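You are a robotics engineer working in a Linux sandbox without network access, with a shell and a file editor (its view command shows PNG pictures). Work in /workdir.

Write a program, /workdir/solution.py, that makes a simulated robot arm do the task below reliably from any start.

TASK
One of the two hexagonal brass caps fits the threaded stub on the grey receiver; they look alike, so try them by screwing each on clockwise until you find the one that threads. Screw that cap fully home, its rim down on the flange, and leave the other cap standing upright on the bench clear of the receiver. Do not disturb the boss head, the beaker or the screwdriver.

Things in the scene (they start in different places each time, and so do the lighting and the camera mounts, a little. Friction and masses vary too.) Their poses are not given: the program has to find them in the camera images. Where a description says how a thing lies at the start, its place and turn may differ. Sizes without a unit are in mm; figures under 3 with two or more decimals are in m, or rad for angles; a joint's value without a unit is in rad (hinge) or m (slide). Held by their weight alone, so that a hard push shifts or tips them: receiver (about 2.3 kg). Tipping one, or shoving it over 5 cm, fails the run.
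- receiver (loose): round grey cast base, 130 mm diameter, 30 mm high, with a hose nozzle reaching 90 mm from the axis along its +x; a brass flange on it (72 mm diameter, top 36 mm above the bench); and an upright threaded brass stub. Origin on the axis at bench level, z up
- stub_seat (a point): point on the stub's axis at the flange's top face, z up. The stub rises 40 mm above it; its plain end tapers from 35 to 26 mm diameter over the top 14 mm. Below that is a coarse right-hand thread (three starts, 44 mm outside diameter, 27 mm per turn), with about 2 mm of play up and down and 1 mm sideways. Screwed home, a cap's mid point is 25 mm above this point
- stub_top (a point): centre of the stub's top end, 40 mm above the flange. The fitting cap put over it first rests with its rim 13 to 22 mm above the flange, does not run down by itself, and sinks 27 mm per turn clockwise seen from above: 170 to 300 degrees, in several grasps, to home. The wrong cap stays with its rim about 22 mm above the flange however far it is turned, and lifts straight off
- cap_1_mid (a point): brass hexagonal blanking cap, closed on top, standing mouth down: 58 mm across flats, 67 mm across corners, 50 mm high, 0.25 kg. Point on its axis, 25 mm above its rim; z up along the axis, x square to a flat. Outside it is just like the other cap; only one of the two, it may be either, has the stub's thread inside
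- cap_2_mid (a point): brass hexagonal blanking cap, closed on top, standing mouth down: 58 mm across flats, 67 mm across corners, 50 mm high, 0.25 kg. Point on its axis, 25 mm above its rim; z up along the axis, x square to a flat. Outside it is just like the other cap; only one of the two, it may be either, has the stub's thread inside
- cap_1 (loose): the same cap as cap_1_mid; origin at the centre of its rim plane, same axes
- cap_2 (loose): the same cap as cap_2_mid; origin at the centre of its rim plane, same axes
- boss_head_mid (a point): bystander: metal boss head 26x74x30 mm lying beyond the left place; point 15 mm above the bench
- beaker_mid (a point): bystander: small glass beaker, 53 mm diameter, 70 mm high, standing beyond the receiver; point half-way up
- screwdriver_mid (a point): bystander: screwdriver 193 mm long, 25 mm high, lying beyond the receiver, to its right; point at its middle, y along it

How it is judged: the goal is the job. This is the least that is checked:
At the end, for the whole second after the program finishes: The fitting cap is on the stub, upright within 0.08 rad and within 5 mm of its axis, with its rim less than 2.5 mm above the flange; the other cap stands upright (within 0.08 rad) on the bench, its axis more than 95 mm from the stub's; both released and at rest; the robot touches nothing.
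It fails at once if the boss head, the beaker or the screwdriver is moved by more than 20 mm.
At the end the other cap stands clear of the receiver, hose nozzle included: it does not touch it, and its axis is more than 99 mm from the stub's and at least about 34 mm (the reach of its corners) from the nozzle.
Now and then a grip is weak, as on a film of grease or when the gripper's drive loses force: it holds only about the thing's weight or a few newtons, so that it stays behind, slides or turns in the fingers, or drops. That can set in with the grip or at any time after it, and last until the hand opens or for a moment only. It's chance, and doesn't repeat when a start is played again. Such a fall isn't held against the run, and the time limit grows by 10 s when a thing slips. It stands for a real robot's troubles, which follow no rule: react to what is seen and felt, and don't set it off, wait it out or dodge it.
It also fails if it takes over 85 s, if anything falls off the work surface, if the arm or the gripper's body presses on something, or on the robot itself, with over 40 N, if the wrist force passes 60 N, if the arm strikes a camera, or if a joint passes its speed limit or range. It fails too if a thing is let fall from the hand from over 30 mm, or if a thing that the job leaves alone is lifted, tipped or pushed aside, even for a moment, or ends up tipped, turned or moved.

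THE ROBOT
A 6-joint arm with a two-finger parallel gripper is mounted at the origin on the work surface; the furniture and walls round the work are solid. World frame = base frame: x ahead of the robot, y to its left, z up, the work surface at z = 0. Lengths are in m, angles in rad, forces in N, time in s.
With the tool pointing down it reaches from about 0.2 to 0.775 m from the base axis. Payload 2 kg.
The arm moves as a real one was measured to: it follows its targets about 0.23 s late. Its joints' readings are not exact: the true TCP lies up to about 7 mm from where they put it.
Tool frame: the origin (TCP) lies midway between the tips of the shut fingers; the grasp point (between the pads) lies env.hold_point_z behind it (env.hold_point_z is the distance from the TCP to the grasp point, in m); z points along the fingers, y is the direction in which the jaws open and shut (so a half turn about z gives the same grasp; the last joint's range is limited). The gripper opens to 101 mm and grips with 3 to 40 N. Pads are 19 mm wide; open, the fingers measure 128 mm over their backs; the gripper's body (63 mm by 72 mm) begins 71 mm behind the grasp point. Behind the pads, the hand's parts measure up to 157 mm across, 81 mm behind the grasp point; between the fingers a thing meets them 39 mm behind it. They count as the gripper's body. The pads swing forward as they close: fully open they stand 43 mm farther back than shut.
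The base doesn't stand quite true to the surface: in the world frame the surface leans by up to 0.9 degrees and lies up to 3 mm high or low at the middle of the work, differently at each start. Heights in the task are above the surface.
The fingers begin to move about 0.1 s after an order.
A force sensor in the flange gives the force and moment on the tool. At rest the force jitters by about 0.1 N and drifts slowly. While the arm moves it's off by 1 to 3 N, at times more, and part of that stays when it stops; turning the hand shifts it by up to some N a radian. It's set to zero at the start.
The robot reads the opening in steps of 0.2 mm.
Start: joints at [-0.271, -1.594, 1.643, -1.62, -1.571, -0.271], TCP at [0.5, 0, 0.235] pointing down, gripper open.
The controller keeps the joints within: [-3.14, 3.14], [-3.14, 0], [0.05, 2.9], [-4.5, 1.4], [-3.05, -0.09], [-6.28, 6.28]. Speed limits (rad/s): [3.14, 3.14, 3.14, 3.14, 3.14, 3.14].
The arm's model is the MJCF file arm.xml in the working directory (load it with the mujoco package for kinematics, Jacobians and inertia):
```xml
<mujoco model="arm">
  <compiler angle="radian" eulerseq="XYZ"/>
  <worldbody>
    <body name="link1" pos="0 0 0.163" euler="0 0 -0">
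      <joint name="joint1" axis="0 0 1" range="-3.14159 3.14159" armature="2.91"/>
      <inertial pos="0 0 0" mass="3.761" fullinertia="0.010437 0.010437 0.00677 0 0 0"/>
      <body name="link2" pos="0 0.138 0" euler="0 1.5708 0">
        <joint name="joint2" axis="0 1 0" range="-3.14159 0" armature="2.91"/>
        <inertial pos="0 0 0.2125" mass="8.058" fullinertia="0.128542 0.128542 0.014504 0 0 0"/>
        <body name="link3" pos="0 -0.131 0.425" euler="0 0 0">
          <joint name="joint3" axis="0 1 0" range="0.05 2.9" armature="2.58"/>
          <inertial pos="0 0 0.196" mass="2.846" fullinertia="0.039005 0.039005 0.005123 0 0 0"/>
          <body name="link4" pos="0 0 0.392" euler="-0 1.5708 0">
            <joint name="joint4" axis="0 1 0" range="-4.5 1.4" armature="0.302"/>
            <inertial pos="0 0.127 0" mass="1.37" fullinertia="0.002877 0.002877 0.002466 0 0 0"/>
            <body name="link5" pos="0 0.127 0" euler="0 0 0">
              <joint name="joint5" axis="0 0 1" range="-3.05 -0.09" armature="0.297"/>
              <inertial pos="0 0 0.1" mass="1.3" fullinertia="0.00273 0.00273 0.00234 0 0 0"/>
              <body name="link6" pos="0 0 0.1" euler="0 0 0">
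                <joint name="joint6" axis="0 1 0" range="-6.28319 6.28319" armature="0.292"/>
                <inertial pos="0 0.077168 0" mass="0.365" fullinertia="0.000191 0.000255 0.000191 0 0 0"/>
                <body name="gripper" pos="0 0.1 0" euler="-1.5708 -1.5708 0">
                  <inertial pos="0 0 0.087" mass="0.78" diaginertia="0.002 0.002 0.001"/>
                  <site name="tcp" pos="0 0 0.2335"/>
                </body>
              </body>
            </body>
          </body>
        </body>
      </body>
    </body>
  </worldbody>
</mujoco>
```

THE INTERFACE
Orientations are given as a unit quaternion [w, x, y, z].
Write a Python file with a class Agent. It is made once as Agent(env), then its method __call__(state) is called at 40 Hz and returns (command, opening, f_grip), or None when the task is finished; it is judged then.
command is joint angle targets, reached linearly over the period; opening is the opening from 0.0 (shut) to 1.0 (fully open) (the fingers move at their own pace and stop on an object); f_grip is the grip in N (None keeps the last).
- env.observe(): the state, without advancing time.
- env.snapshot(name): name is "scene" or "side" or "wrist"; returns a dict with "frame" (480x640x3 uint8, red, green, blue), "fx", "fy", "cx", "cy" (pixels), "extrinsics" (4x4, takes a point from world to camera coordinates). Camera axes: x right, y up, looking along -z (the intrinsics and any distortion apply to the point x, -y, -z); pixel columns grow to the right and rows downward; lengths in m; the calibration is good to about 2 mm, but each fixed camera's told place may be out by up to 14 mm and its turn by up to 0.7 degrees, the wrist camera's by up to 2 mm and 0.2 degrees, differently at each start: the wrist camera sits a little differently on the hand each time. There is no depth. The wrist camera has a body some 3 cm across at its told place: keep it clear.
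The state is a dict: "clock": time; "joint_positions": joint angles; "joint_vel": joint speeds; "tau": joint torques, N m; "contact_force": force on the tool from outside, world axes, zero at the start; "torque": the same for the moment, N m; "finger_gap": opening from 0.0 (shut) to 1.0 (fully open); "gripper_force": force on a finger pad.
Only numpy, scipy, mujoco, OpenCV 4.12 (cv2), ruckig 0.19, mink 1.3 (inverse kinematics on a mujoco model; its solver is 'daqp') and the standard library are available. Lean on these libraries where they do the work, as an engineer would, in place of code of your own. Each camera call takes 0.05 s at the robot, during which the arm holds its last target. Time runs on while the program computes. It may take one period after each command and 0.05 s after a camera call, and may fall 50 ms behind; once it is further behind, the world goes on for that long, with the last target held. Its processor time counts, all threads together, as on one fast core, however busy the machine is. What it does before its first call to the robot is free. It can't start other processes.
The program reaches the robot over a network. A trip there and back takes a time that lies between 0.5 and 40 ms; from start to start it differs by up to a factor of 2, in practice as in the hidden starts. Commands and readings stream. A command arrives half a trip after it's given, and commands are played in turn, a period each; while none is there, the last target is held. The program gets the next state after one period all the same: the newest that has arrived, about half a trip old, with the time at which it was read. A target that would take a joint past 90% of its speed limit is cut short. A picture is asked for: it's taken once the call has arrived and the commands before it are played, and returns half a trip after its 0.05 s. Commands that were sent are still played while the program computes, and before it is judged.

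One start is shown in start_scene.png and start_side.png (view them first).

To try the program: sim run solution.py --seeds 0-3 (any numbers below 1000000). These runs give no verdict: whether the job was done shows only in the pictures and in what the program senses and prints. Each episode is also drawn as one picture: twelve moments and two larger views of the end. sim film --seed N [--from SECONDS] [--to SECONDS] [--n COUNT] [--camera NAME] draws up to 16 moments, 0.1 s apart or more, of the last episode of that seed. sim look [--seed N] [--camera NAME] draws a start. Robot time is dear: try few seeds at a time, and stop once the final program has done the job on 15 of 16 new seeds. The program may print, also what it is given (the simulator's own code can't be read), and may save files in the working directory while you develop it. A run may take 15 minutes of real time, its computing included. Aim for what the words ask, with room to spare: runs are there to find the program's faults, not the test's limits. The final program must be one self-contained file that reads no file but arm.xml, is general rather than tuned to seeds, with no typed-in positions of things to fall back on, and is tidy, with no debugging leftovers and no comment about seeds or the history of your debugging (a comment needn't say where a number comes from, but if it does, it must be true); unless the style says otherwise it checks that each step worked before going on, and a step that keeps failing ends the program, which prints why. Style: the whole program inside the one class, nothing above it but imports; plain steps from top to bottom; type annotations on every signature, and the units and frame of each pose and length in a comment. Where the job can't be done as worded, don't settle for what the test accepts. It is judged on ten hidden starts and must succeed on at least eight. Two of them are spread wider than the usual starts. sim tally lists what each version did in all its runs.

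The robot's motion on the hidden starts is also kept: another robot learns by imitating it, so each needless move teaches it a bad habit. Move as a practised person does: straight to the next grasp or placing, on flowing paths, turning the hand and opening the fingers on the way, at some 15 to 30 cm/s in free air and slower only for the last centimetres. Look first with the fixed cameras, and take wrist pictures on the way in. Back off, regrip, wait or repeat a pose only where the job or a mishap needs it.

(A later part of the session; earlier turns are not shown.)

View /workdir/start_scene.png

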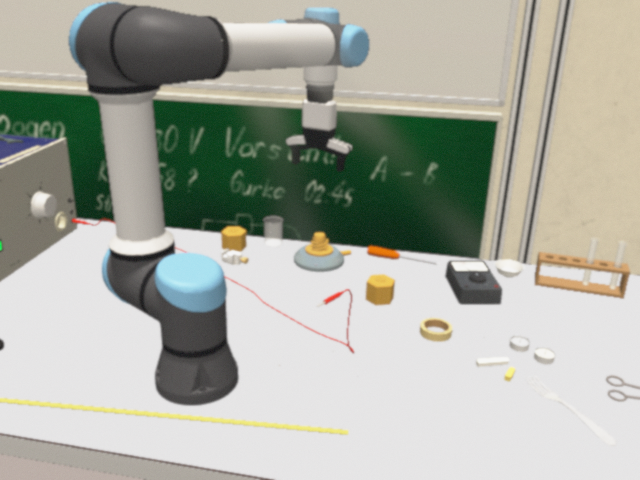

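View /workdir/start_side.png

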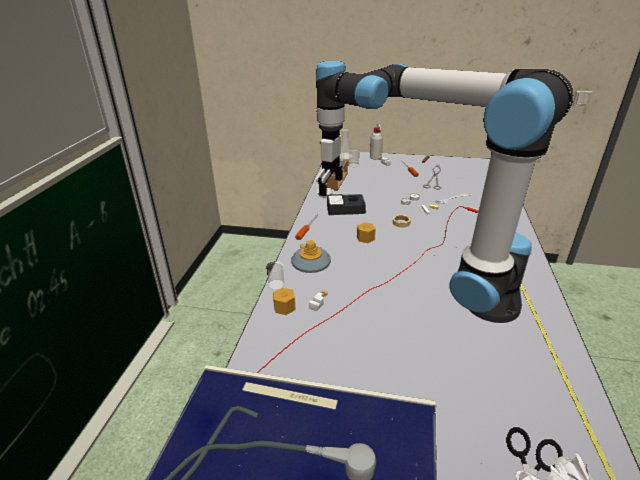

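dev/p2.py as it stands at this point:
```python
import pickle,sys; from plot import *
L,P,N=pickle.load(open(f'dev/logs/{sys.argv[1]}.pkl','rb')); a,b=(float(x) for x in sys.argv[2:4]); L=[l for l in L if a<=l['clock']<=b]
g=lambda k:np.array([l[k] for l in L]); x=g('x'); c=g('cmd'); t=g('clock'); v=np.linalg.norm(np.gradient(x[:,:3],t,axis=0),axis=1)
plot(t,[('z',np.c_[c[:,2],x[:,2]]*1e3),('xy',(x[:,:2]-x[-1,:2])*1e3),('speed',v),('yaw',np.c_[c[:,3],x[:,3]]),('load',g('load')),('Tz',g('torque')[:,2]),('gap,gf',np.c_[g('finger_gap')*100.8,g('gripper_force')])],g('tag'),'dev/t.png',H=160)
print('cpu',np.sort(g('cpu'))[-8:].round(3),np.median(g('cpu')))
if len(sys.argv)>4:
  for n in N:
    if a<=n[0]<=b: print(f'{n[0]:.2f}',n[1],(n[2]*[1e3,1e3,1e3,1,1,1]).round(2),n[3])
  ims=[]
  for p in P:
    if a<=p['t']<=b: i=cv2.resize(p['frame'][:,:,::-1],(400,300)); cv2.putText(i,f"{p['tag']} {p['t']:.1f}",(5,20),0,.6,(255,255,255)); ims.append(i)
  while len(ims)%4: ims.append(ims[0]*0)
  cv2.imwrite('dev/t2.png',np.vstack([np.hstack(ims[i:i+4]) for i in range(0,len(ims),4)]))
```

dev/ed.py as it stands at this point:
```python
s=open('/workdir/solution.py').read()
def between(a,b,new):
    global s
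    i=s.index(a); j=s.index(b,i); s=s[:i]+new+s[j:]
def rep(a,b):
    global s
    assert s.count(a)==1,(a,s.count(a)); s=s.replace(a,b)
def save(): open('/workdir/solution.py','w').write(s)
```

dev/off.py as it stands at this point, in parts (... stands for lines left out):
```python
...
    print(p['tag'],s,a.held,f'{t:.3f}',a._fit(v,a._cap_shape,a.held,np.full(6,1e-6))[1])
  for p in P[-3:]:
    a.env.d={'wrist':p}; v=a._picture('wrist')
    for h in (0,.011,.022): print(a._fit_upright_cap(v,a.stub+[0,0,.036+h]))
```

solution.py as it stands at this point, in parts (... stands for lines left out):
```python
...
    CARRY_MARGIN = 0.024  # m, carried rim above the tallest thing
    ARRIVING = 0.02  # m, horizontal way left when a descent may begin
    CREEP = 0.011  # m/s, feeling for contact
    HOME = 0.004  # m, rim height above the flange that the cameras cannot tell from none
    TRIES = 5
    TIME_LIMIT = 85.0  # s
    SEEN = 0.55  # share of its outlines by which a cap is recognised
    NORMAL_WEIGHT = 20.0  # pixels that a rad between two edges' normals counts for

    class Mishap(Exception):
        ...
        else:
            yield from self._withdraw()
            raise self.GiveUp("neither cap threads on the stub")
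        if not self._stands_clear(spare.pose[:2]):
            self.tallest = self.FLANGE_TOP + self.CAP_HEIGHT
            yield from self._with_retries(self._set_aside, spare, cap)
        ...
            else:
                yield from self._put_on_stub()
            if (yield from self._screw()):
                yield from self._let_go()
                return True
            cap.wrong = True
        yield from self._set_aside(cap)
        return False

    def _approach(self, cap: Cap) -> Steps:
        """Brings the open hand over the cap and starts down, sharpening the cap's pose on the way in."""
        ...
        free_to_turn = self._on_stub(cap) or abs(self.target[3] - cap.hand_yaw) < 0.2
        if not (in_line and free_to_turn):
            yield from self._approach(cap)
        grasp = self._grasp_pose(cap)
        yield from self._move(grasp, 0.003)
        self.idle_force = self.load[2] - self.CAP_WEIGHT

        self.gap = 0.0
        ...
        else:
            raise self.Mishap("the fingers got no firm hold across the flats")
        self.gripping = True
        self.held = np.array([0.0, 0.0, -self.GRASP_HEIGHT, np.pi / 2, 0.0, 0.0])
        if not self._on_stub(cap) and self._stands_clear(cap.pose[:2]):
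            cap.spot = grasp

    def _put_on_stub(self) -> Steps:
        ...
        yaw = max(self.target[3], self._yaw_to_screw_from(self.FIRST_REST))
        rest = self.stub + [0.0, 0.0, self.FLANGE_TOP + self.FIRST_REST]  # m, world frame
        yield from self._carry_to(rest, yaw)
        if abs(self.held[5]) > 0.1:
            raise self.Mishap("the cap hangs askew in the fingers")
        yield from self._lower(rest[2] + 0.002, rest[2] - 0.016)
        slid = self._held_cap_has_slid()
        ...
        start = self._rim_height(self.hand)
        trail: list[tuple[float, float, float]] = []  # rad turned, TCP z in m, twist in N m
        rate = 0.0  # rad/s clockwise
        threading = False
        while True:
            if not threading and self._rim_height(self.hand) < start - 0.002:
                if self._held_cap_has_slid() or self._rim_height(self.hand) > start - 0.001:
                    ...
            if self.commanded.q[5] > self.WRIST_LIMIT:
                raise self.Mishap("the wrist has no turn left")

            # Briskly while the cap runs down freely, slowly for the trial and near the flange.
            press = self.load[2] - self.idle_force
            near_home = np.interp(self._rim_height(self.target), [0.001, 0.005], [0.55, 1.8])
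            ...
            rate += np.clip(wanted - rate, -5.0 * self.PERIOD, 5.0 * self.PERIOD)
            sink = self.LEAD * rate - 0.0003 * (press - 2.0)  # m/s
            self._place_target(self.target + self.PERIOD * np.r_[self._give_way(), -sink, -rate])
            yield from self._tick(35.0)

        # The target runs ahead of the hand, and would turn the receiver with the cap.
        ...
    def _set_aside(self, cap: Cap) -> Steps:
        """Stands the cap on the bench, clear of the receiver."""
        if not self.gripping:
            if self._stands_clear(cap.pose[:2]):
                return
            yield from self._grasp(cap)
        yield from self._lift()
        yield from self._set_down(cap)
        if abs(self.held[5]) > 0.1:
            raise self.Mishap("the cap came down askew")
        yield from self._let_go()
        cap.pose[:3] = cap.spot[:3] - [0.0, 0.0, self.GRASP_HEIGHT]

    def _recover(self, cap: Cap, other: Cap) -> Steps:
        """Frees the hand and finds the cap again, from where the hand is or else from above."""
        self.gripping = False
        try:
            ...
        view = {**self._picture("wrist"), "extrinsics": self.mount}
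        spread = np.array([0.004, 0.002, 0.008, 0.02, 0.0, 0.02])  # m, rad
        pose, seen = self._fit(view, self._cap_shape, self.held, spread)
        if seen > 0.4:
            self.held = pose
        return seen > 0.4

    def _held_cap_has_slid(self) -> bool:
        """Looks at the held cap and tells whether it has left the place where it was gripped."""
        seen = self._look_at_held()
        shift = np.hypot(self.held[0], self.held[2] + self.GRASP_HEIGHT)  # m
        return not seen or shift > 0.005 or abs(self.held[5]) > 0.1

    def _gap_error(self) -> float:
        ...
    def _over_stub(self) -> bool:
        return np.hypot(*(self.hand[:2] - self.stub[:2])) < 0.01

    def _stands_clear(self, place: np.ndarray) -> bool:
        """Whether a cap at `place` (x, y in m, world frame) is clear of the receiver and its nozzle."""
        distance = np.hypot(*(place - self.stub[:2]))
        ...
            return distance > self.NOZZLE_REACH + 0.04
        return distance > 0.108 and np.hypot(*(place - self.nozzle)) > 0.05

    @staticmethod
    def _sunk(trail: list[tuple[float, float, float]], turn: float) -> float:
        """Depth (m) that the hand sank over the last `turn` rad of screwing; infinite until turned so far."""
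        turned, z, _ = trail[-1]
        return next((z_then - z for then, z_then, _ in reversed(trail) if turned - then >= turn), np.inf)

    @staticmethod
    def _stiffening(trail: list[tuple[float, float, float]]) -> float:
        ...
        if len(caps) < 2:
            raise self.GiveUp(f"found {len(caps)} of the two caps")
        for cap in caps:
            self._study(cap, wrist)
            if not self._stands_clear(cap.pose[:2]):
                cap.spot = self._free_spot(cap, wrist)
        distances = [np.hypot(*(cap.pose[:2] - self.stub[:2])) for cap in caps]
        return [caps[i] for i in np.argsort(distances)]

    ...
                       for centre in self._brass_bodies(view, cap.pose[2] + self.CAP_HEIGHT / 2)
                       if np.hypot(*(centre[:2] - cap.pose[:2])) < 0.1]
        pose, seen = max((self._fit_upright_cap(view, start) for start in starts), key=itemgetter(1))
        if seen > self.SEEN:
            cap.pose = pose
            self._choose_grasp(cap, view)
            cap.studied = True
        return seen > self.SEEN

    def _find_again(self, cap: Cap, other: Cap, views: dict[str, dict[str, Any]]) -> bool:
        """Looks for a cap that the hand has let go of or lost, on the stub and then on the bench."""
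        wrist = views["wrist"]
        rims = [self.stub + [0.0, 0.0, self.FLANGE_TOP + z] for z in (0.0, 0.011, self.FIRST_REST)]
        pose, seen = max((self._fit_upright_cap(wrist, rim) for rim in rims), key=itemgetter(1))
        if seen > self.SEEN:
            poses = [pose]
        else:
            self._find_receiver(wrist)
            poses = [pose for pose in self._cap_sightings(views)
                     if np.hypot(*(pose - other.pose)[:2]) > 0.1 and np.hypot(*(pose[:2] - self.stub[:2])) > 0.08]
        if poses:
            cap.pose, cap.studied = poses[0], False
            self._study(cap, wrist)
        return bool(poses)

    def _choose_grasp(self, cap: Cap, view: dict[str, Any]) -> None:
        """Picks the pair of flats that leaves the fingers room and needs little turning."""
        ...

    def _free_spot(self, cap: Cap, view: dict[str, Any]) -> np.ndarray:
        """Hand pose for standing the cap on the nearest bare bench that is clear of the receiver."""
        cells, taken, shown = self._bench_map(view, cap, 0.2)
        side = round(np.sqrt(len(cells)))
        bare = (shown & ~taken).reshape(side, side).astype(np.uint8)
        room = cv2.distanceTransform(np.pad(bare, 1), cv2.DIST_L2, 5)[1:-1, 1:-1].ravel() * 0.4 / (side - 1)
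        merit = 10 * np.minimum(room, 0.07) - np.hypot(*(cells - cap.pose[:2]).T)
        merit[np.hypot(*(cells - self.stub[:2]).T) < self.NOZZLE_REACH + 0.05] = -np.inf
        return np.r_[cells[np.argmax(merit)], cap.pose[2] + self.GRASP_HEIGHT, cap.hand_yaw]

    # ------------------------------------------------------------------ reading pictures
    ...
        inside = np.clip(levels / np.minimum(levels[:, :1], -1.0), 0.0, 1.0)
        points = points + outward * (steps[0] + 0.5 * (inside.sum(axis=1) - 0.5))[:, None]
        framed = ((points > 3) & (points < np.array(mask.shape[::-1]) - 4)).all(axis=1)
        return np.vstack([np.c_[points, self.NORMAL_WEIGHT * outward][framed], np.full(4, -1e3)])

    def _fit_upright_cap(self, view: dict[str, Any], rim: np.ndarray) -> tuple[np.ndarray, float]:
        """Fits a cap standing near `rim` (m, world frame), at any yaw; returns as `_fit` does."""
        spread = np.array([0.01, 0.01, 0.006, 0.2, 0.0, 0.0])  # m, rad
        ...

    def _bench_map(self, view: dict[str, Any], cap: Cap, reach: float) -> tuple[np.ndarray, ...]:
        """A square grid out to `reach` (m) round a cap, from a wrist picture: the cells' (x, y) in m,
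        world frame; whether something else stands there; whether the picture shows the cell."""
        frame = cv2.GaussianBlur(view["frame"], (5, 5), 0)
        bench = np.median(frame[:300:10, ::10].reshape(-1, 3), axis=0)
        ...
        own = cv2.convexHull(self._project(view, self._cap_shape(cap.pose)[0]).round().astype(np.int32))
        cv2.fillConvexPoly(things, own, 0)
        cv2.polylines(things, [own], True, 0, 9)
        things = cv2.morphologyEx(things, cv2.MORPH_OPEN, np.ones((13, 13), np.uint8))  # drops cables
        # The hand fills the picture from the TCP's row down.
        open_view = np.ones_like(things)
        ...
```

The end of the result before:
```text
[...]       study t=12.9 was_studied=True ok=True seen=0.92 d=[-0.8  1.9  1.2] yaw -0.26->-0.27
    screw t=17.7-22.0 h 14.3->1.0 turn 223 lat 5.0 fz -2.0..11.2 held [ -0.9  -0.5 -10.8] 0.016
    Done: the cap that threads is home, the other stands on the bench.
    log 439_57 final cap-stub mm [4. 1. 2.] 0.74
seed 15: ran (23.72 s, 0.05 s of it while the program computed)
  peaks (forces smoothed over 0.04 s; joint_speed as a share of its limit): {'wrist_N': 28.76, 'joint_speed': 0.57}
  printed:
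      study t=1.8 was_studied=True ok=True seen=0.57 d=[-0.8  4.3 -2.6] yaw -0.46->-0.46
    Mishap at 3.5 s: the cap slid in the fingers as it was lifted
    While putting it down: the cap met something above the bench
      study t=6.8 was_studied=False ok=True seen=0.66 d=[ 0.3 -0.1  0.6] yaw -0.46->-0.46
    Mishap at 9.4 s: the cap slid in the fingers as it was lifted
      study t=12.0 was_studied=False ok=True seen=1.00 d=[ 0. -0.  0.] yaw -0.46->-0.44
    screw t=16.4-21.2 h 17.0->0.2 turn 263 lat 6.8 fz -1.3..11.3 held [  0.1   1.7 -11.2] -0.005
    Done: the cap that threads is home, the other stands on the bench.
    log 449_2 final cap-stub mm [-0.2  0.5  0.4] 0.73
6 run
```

```bash
cd /workdir; python dev/p2.py 511_-77 0 30 1 | head -8; cp dev/t2.png dev/t3.png; python dev/p2.py 449_2 0 15 1
```

View /workdir/dev/t.png

View /workdir/dev/t2.png

View /workdir/dev/t3.png

```text
cpu [0.014 0.014 0.014 0.015 0.015 0.031 0.032 0.101] 0.0
3.23 held [ 1.65 -0.64 -9.01  1.57  0.   -0.01] True
4.07 held [ 1.7  -0.61 -8.97  1.57  0.   -0.01] True
5.40 held [ 2.21 -0.51 -8.6   1.57  0.   -0.02] True
7.75 held [ 2.12 -0.5  -8.64  1.57  0.   -0.01] True
8.75 held [ 1.69 -0.59 -8.97  1.57  0.   -0.01] True
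10.01 held [ 1.71 -0.61 -8.93  1.57  0.   -0.01] True
14.52 held [ 2.2  -0.64 -8.    1.58  0.   -0.01] True
cpu [0.016 0.026 0.03  0.031 0.049 0.074 0.083 0.117] 0.0
3.47 held [ 3.55  1.67 -6.42  1.57  0.   -0.  ] True
3.47 held [ 3.55  1.65 -6.44  1.57  0.   -0.  ] True
4.71 held [ 1.24  1.69 -6.22  1.57  0.    0.07] True
9.38 held [ -4.78   1.7  -11.79   1.57   0.     0.11] True
9.38 held [ -4.91   1.7  -11.81   1.57   0.     0.12] True
11.37 held [ -4.87   1.69 -11.86   1.57   0.     0.11] True
13.33 held [ -0.15   1.72 -11.42   1.57   0.    -0.  ] True
14.72 held [ -0.07   1.72 -11.33   1.57   0.    -0.  ] True
```

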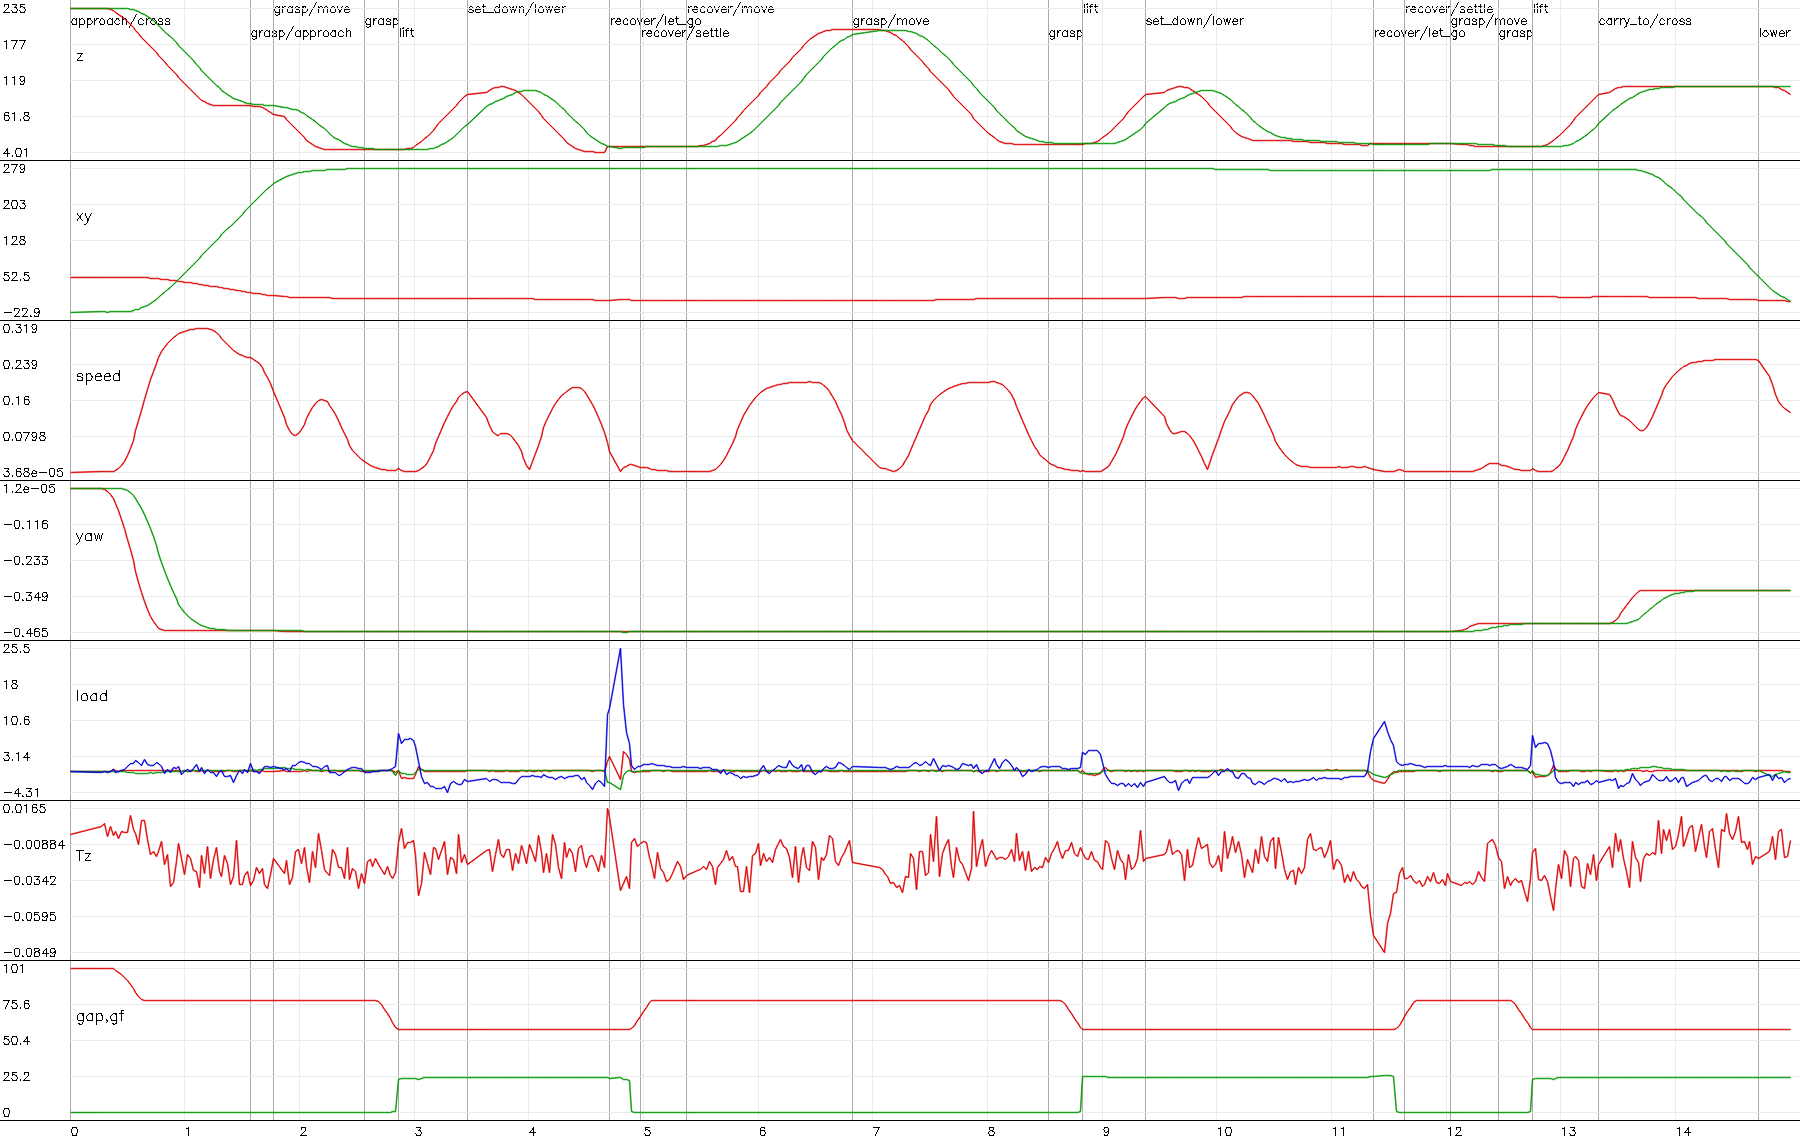

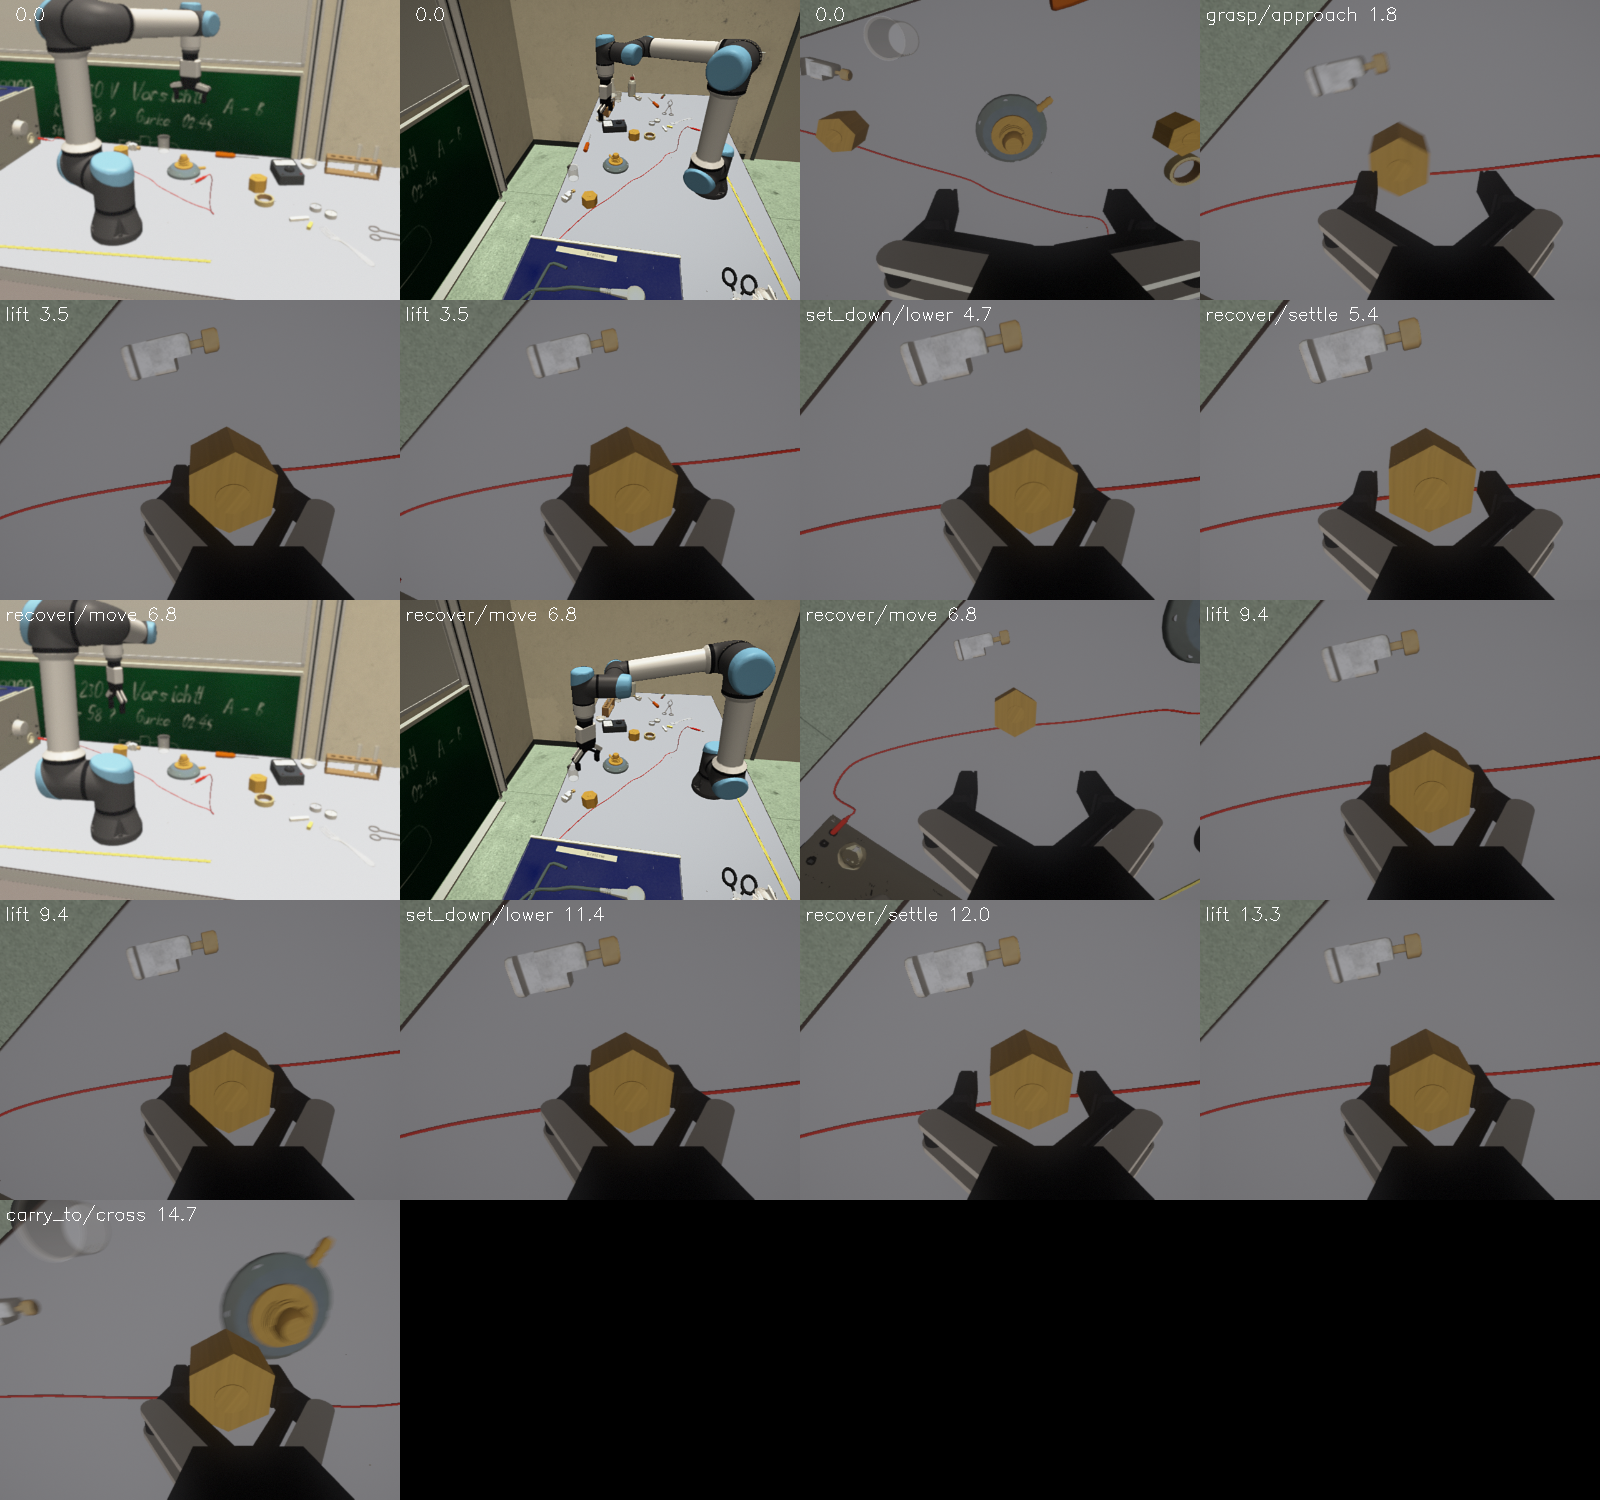

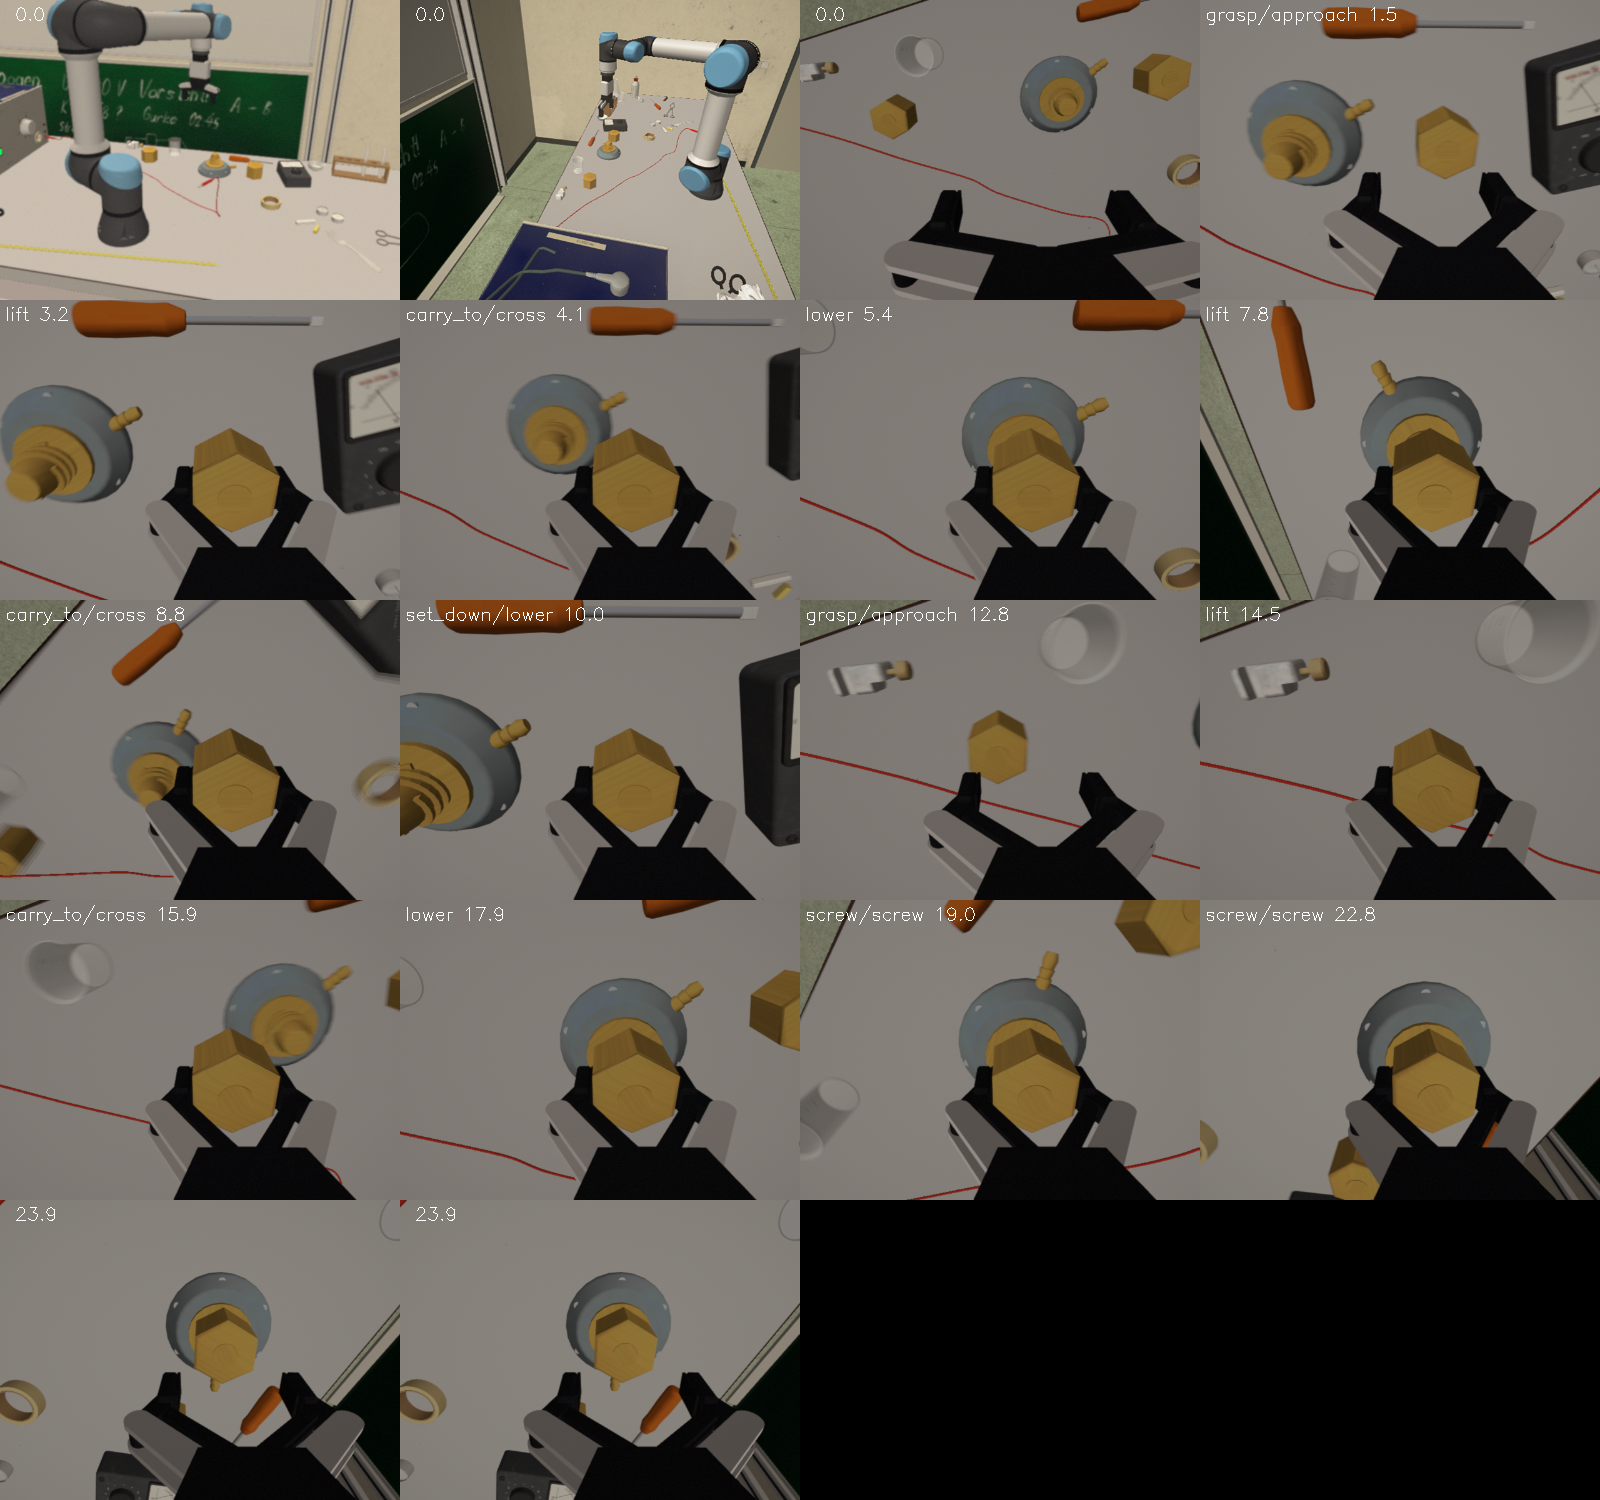

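```bash
cd /workdir; cat > dev/ed5.py <<'E'
from ed import *
rep('''        grasp = self._grasp_pose(cap)
        yield from self._move(grasp, 0.003)
''','''        yield from self._move(self._grasp_pose(cap), 0.007)
        # Pictures taken at speed are blurred; this one, with the hand nearly still, is sharp.
        pose, seen = self._fit_standing_cap(self._picture("wrist"), cap.pose[:3])
        if seen < self.SEEN:
            raise self.Mishap("the cap is not between the fingers")
        cap.pose = pose
        grasp = self._grasp_pose(cap)
        yield from self._move(grasp, 0.003)
''')
rep('''        self.held = np.array([0.0, 0.0, -self.GRASP_HEIGHT, np.pi / 2, 0.0, 0.0])
        if not self._on_stub(cap) and self._stands_clear(cap.pose[:2]):
''','''        lean = self._turned(cap.pose[4:], -grasp[3])[1]  # rad about the jaws' axis
        self.held = np.array([0.0, 0.0, -self.GRASP_HEIGHT, np.pi / 2, 0.0, lean])
        if self._stands_aside(cap):
''')
rep("            if self._stands_clear(cap.pose[:2]):\n                return","            if self._stands_aside(cap):\n                return")
between('''        if abs(self.held[5]) > 0.1:
            raise self.Mishap("the cap came down askew")''',"    def _recover",'''        yield from self._let_go()
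        cap.pose, seen = self._fit_standing_cap(self._picture("wrist"), cap.spot[:3] - [0.0, 0.0, self.GRASP_HEIGHT])
        if seen < self.SEEN or not self._stands_aside(cap):
            raise self.Mishap("the cap did not stay upright where it was put")

''')
between("    def _stands_clear","    @staticmethod",'''    def _stands_aside(self, cap: Cap) -> bool:
        """Whether the cap stands level on the bench, clear of the receiver and its nozzle."""
        distance = np.hypot(*(cap.pose[:2] - self.stub[:2]))
        if self.nozzle is None:
            clear = distance > self.NOZZLE_REACH + 0.04
        else:
            clear = distance > 0.108 and np.hypot(*(cap.pose[:2] - self.nozzle)) > 0.05
        return clear and np.hypot(*cap.pose[4:]) < 0.05

''')
rep("if not self._stands_clear(spare.pose[:2]):","if not self._stands_aside(spare):")
rep("            if not self._stands_clear(cap.pose[:2]):\n","            if not self._stands_aside(cap):\n")
rep('''            self._study(cap, wrist)
        return bool(poses)''','''            self._study(cap, wrist)
            if not self._stands_aside(cap) and np.hypot(*(cap.pose - np.r_[cap.spot, 0, 0])[:2]) < 0.02:
                cap.spot = self._free_spot(cap, wrist)
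        return bool(poses)'''.replace("(cap.pose - np.r_[cap.spot, 0, 0])[:2]","(cap.pose[:2] - cap.spot[:2])"))
rep('''        if seen > self.SEEN:
            cap.pose = pose
            self._choose_grasp(cap, view)
            cap.studied = True
        return seen > self.SEEN
''','''        if seen < (self.SEEN_AGAIN if cap.studied else self.SEEN):
            return False
        cap.pose = pose
        self._choose_grasp(cap, view)
        cap.studied = True
        return True
''')
rep("        if seen > 0.4:\n            self.held = pose\n        return seen > 0.4","        if seen > self.SEEN_AGAIN:\n            self.held = pose\n        return seen > self.SEEN_AGAIN")
rep("    NORMAL_WEIGHT","    SEEN_AGAIN = 0.4  # the same, where it is already known to be\n    NORMAL_WEIGHT")
between("    def _fit_upright_cap","    def _fit(",'''    def _fit_standing_cap(self, view: dict[str, Any], rim: np.ndarray) -> tuple[np.ndarray, float]:
        """Fits a cap standing near `rim` (m, world frame) at any yaw, letting it lean only if that
        fits much better; returns as `_fit` does."""
        spread = np.array([0.01, 0.01, 0.006, 0.2, 0.0, 0.0])  # m, rad
        fits = [self._fit(view, self._cap_shape, np.r_[rim, yaw, 0.0, 0.0], spread) for yaw in (0.0, np.pi / 6)]
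        pose, seen = max(fits, key=itemgetter(1))
        if 0.1 < seen < 0.7:
            spread[4:] = 0.1
            leaning = self._fit(view, self._cap_shape, pose, spread)
            if leaning[1] > max(seen + 0.2, 0.7):
                return leaning
        return pose, seen

''')
import ed; ed.s=ed.s.replace("_fit_upright_cap","_fit_standing_cap")
# screwing
rep("    HOME = 0.004  # m, rim height above the flange that the cameras cannot tell from none","    NEAR_HOME = 0.006  # m, measured rim height at which the flange may be met")
rep("        threading = False\n","        threading = bearing = False\n")
between("            # Briskly while","            yield from self._tick(35.0)",'''            # Briskly while the cap runs down freely, slower for the trial and near the flange,
            # slowest once the flange bears the rim and only the thread's play is left to take up.
            press = self.load[2] - self.idle_force
            bearing = bearing or (height < self.NEAR_HOME and press > 6.5)
            running = threading and press < 8.0 and self._rim_height(self.target) > 0.004
            wanted = 0.5 if bearing else 1.7 if running else 0.85  # rad/s
            rate += np.clip(wanted - rate, -4.0 * self.PERIOD, 4.0 * self.PERIOD)
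            sink = self.LEAD * rate - 0.0003 * (press - 2.0)  # m/s
            orbit = rate * self._turned(np.array([0.0, self.held[0]]), self.target[3])  # m/s, about the cap's axis
            self._place_target(self.target + self.PERIOD * np.r_[orbit + self._give_way(), -sink, -rate])
''')
ed.s=ed.s.replace("self.HOME","self.NEAR_HOME")
rep("shift > 0.005","shift > 0.004")
# bench map keeps cables for placing
rep("cells, taken, shown = self._bench_map(view, cap, 0.2)","cells, _, bare = self._bench_map(view, cap, 0.2)")
between("        side = round(np.sqrt","        merit = 10 *",'''        room, _ = KDTree(cells[~bare]).query(cells)  # m
''')
between("        things = cv2.morphologyEx(things, cv2.MORPH_OPEN","    # ----",'''        bulky = cv2.morphologyEx(things, cv2.MORPH_OPEN, np.ones((13, 13), np.uint8))  # without cables
        # The hand fills the picture from the TCP's row down.
        hand_row = round(self._project({**view, "extrinsics": self.mount}, np.zeros(3))[1]) - 6
        empty = 1 - things
        bulky[hand_row:] = empty[hand_row:] = 0

        line = np.linspace(-reach, reach, 61)
        cells = cap.pose[:2] + np.stack(np.meshgrid(line, line), axis=-1).reshape(-1, 2)
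        foot, waist = (np.c_[cells, np.full(len(cells), self.stub[2] + z)] for z in (0.003, 0.02))
        taken = (self._pixels(view, bulky, foot) & self._pixels(view, bulky, waist)) > 0
        return cells, taken, self._pixels(view, empty, foot) > 0

''')
rep("whether something else stands there; whether the picture shows the cell.","whether something else stands there; whether bare bench is seen there.")
rep("        return np.r_[cells[np.argmax(merit)], cap.pose[2] + self.GRASP_HEIGHT, cap.hand_yaw]","        return np.r_[cells[np.argmax(merit)], cap.pose[2] + self.GRASP_HEIGHT, cap.hand_yaw]")
save()
E
cd dev && python ed5.py; cd ..; sed -i 's/_fit_upright_cap/_fit_standing_cap/g' dev/*.py
cat > dev/off3.py <<'E'
from off import *
L,P,N=pickle.load(open('dev/logs/449_2.pkl','rb')); a=mk({'state':L[0],**{p['name']:p for p in P[:3]}}); caps=a._survey(); out=[]
for p in P[2:]:
    if p['tag'].startswith(('grasp','recover')) and p['name']=='wrist' or p is P[2]:
        a.env.d={'wrist':p}; v=a._picture('wrist'); t=time.process_time(); c=caps[0]; r=a._fit_standing_cap(v,c.pose[:3]); print(p['tag'],p['t'],r,time.process_time()-t)
        c2=a.Cap(r[0],c.spot); sp=a._free_spot(c2,v); im=v['frame'][:,:,::-1].copy(); cv2.polylines(im,[a._project(v,a._ring(.033,0,20,0)+np.r_[sp[:2],0]).astype(np.int32)],True,(0,255,0)); out.append(cv2.resize(im,None,fx=.6,fy=.6)); print(sp)
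cv2.imwrite('dev/t.png',np.hstack(out))
E
python dev/off3.py; python dev/off.py | grep -v '^      ' | cut -c1-170 | head -24 | awk '{print $1,$2}' | tr '\n' ' '
```

View /workdir/dev/t.png

```text
 0.0 (array([ 0.4557,  0.2967, -0.0009,  0.062 ,  0.    ,  0.    ]), 0.995) 0.010876019999999986
[0.4757 0.2367 0.0101 0.    ]
grasp/approach 1.775 (array([ 0.4528,  0.3014, -0.0046,  0.065 ,  0.0088,  0.0307]), 0.805) 0.01472954500000001
[0.4594 0.1948 0.0064 0.    ]
recover/settle 5.375 (array([0.4521, 0.303 , 0.0052, 0.0526, 0.0564, 0.1034]), 0.985) 0.014588535999999985
[0.4854 0.2363 0.0162 0.    ]
recover/move 6.825 (array([0.4516, 0.3028, 0.0058, 0.0537, 0.0626, 0.1073]), 0.995) 0.014383654999999829
[0.4716 0.2894 0.0168 0.    ]
recover/settle 12.0417 (array([0.4585, 0.2987, 0.0013, 0.0863, 0.    , 0.    ]), 1.0) 0.010090653000000005
[0.4852 0.212  0.0123 0.    ]
0 0.11 1 0.10 2 0.10 3 0.10 4 0.10 5 0.10 6 0.10 7 0.10 8 0.10 9 0.09 10 0.09 11 0.09 12 0.10 13 0.10 14 0.11 15 0.11 16 0.10 17 0.09 18 0.10 19 0.10 20 0.10 21 0.10 22 0.10 23 0.10
```

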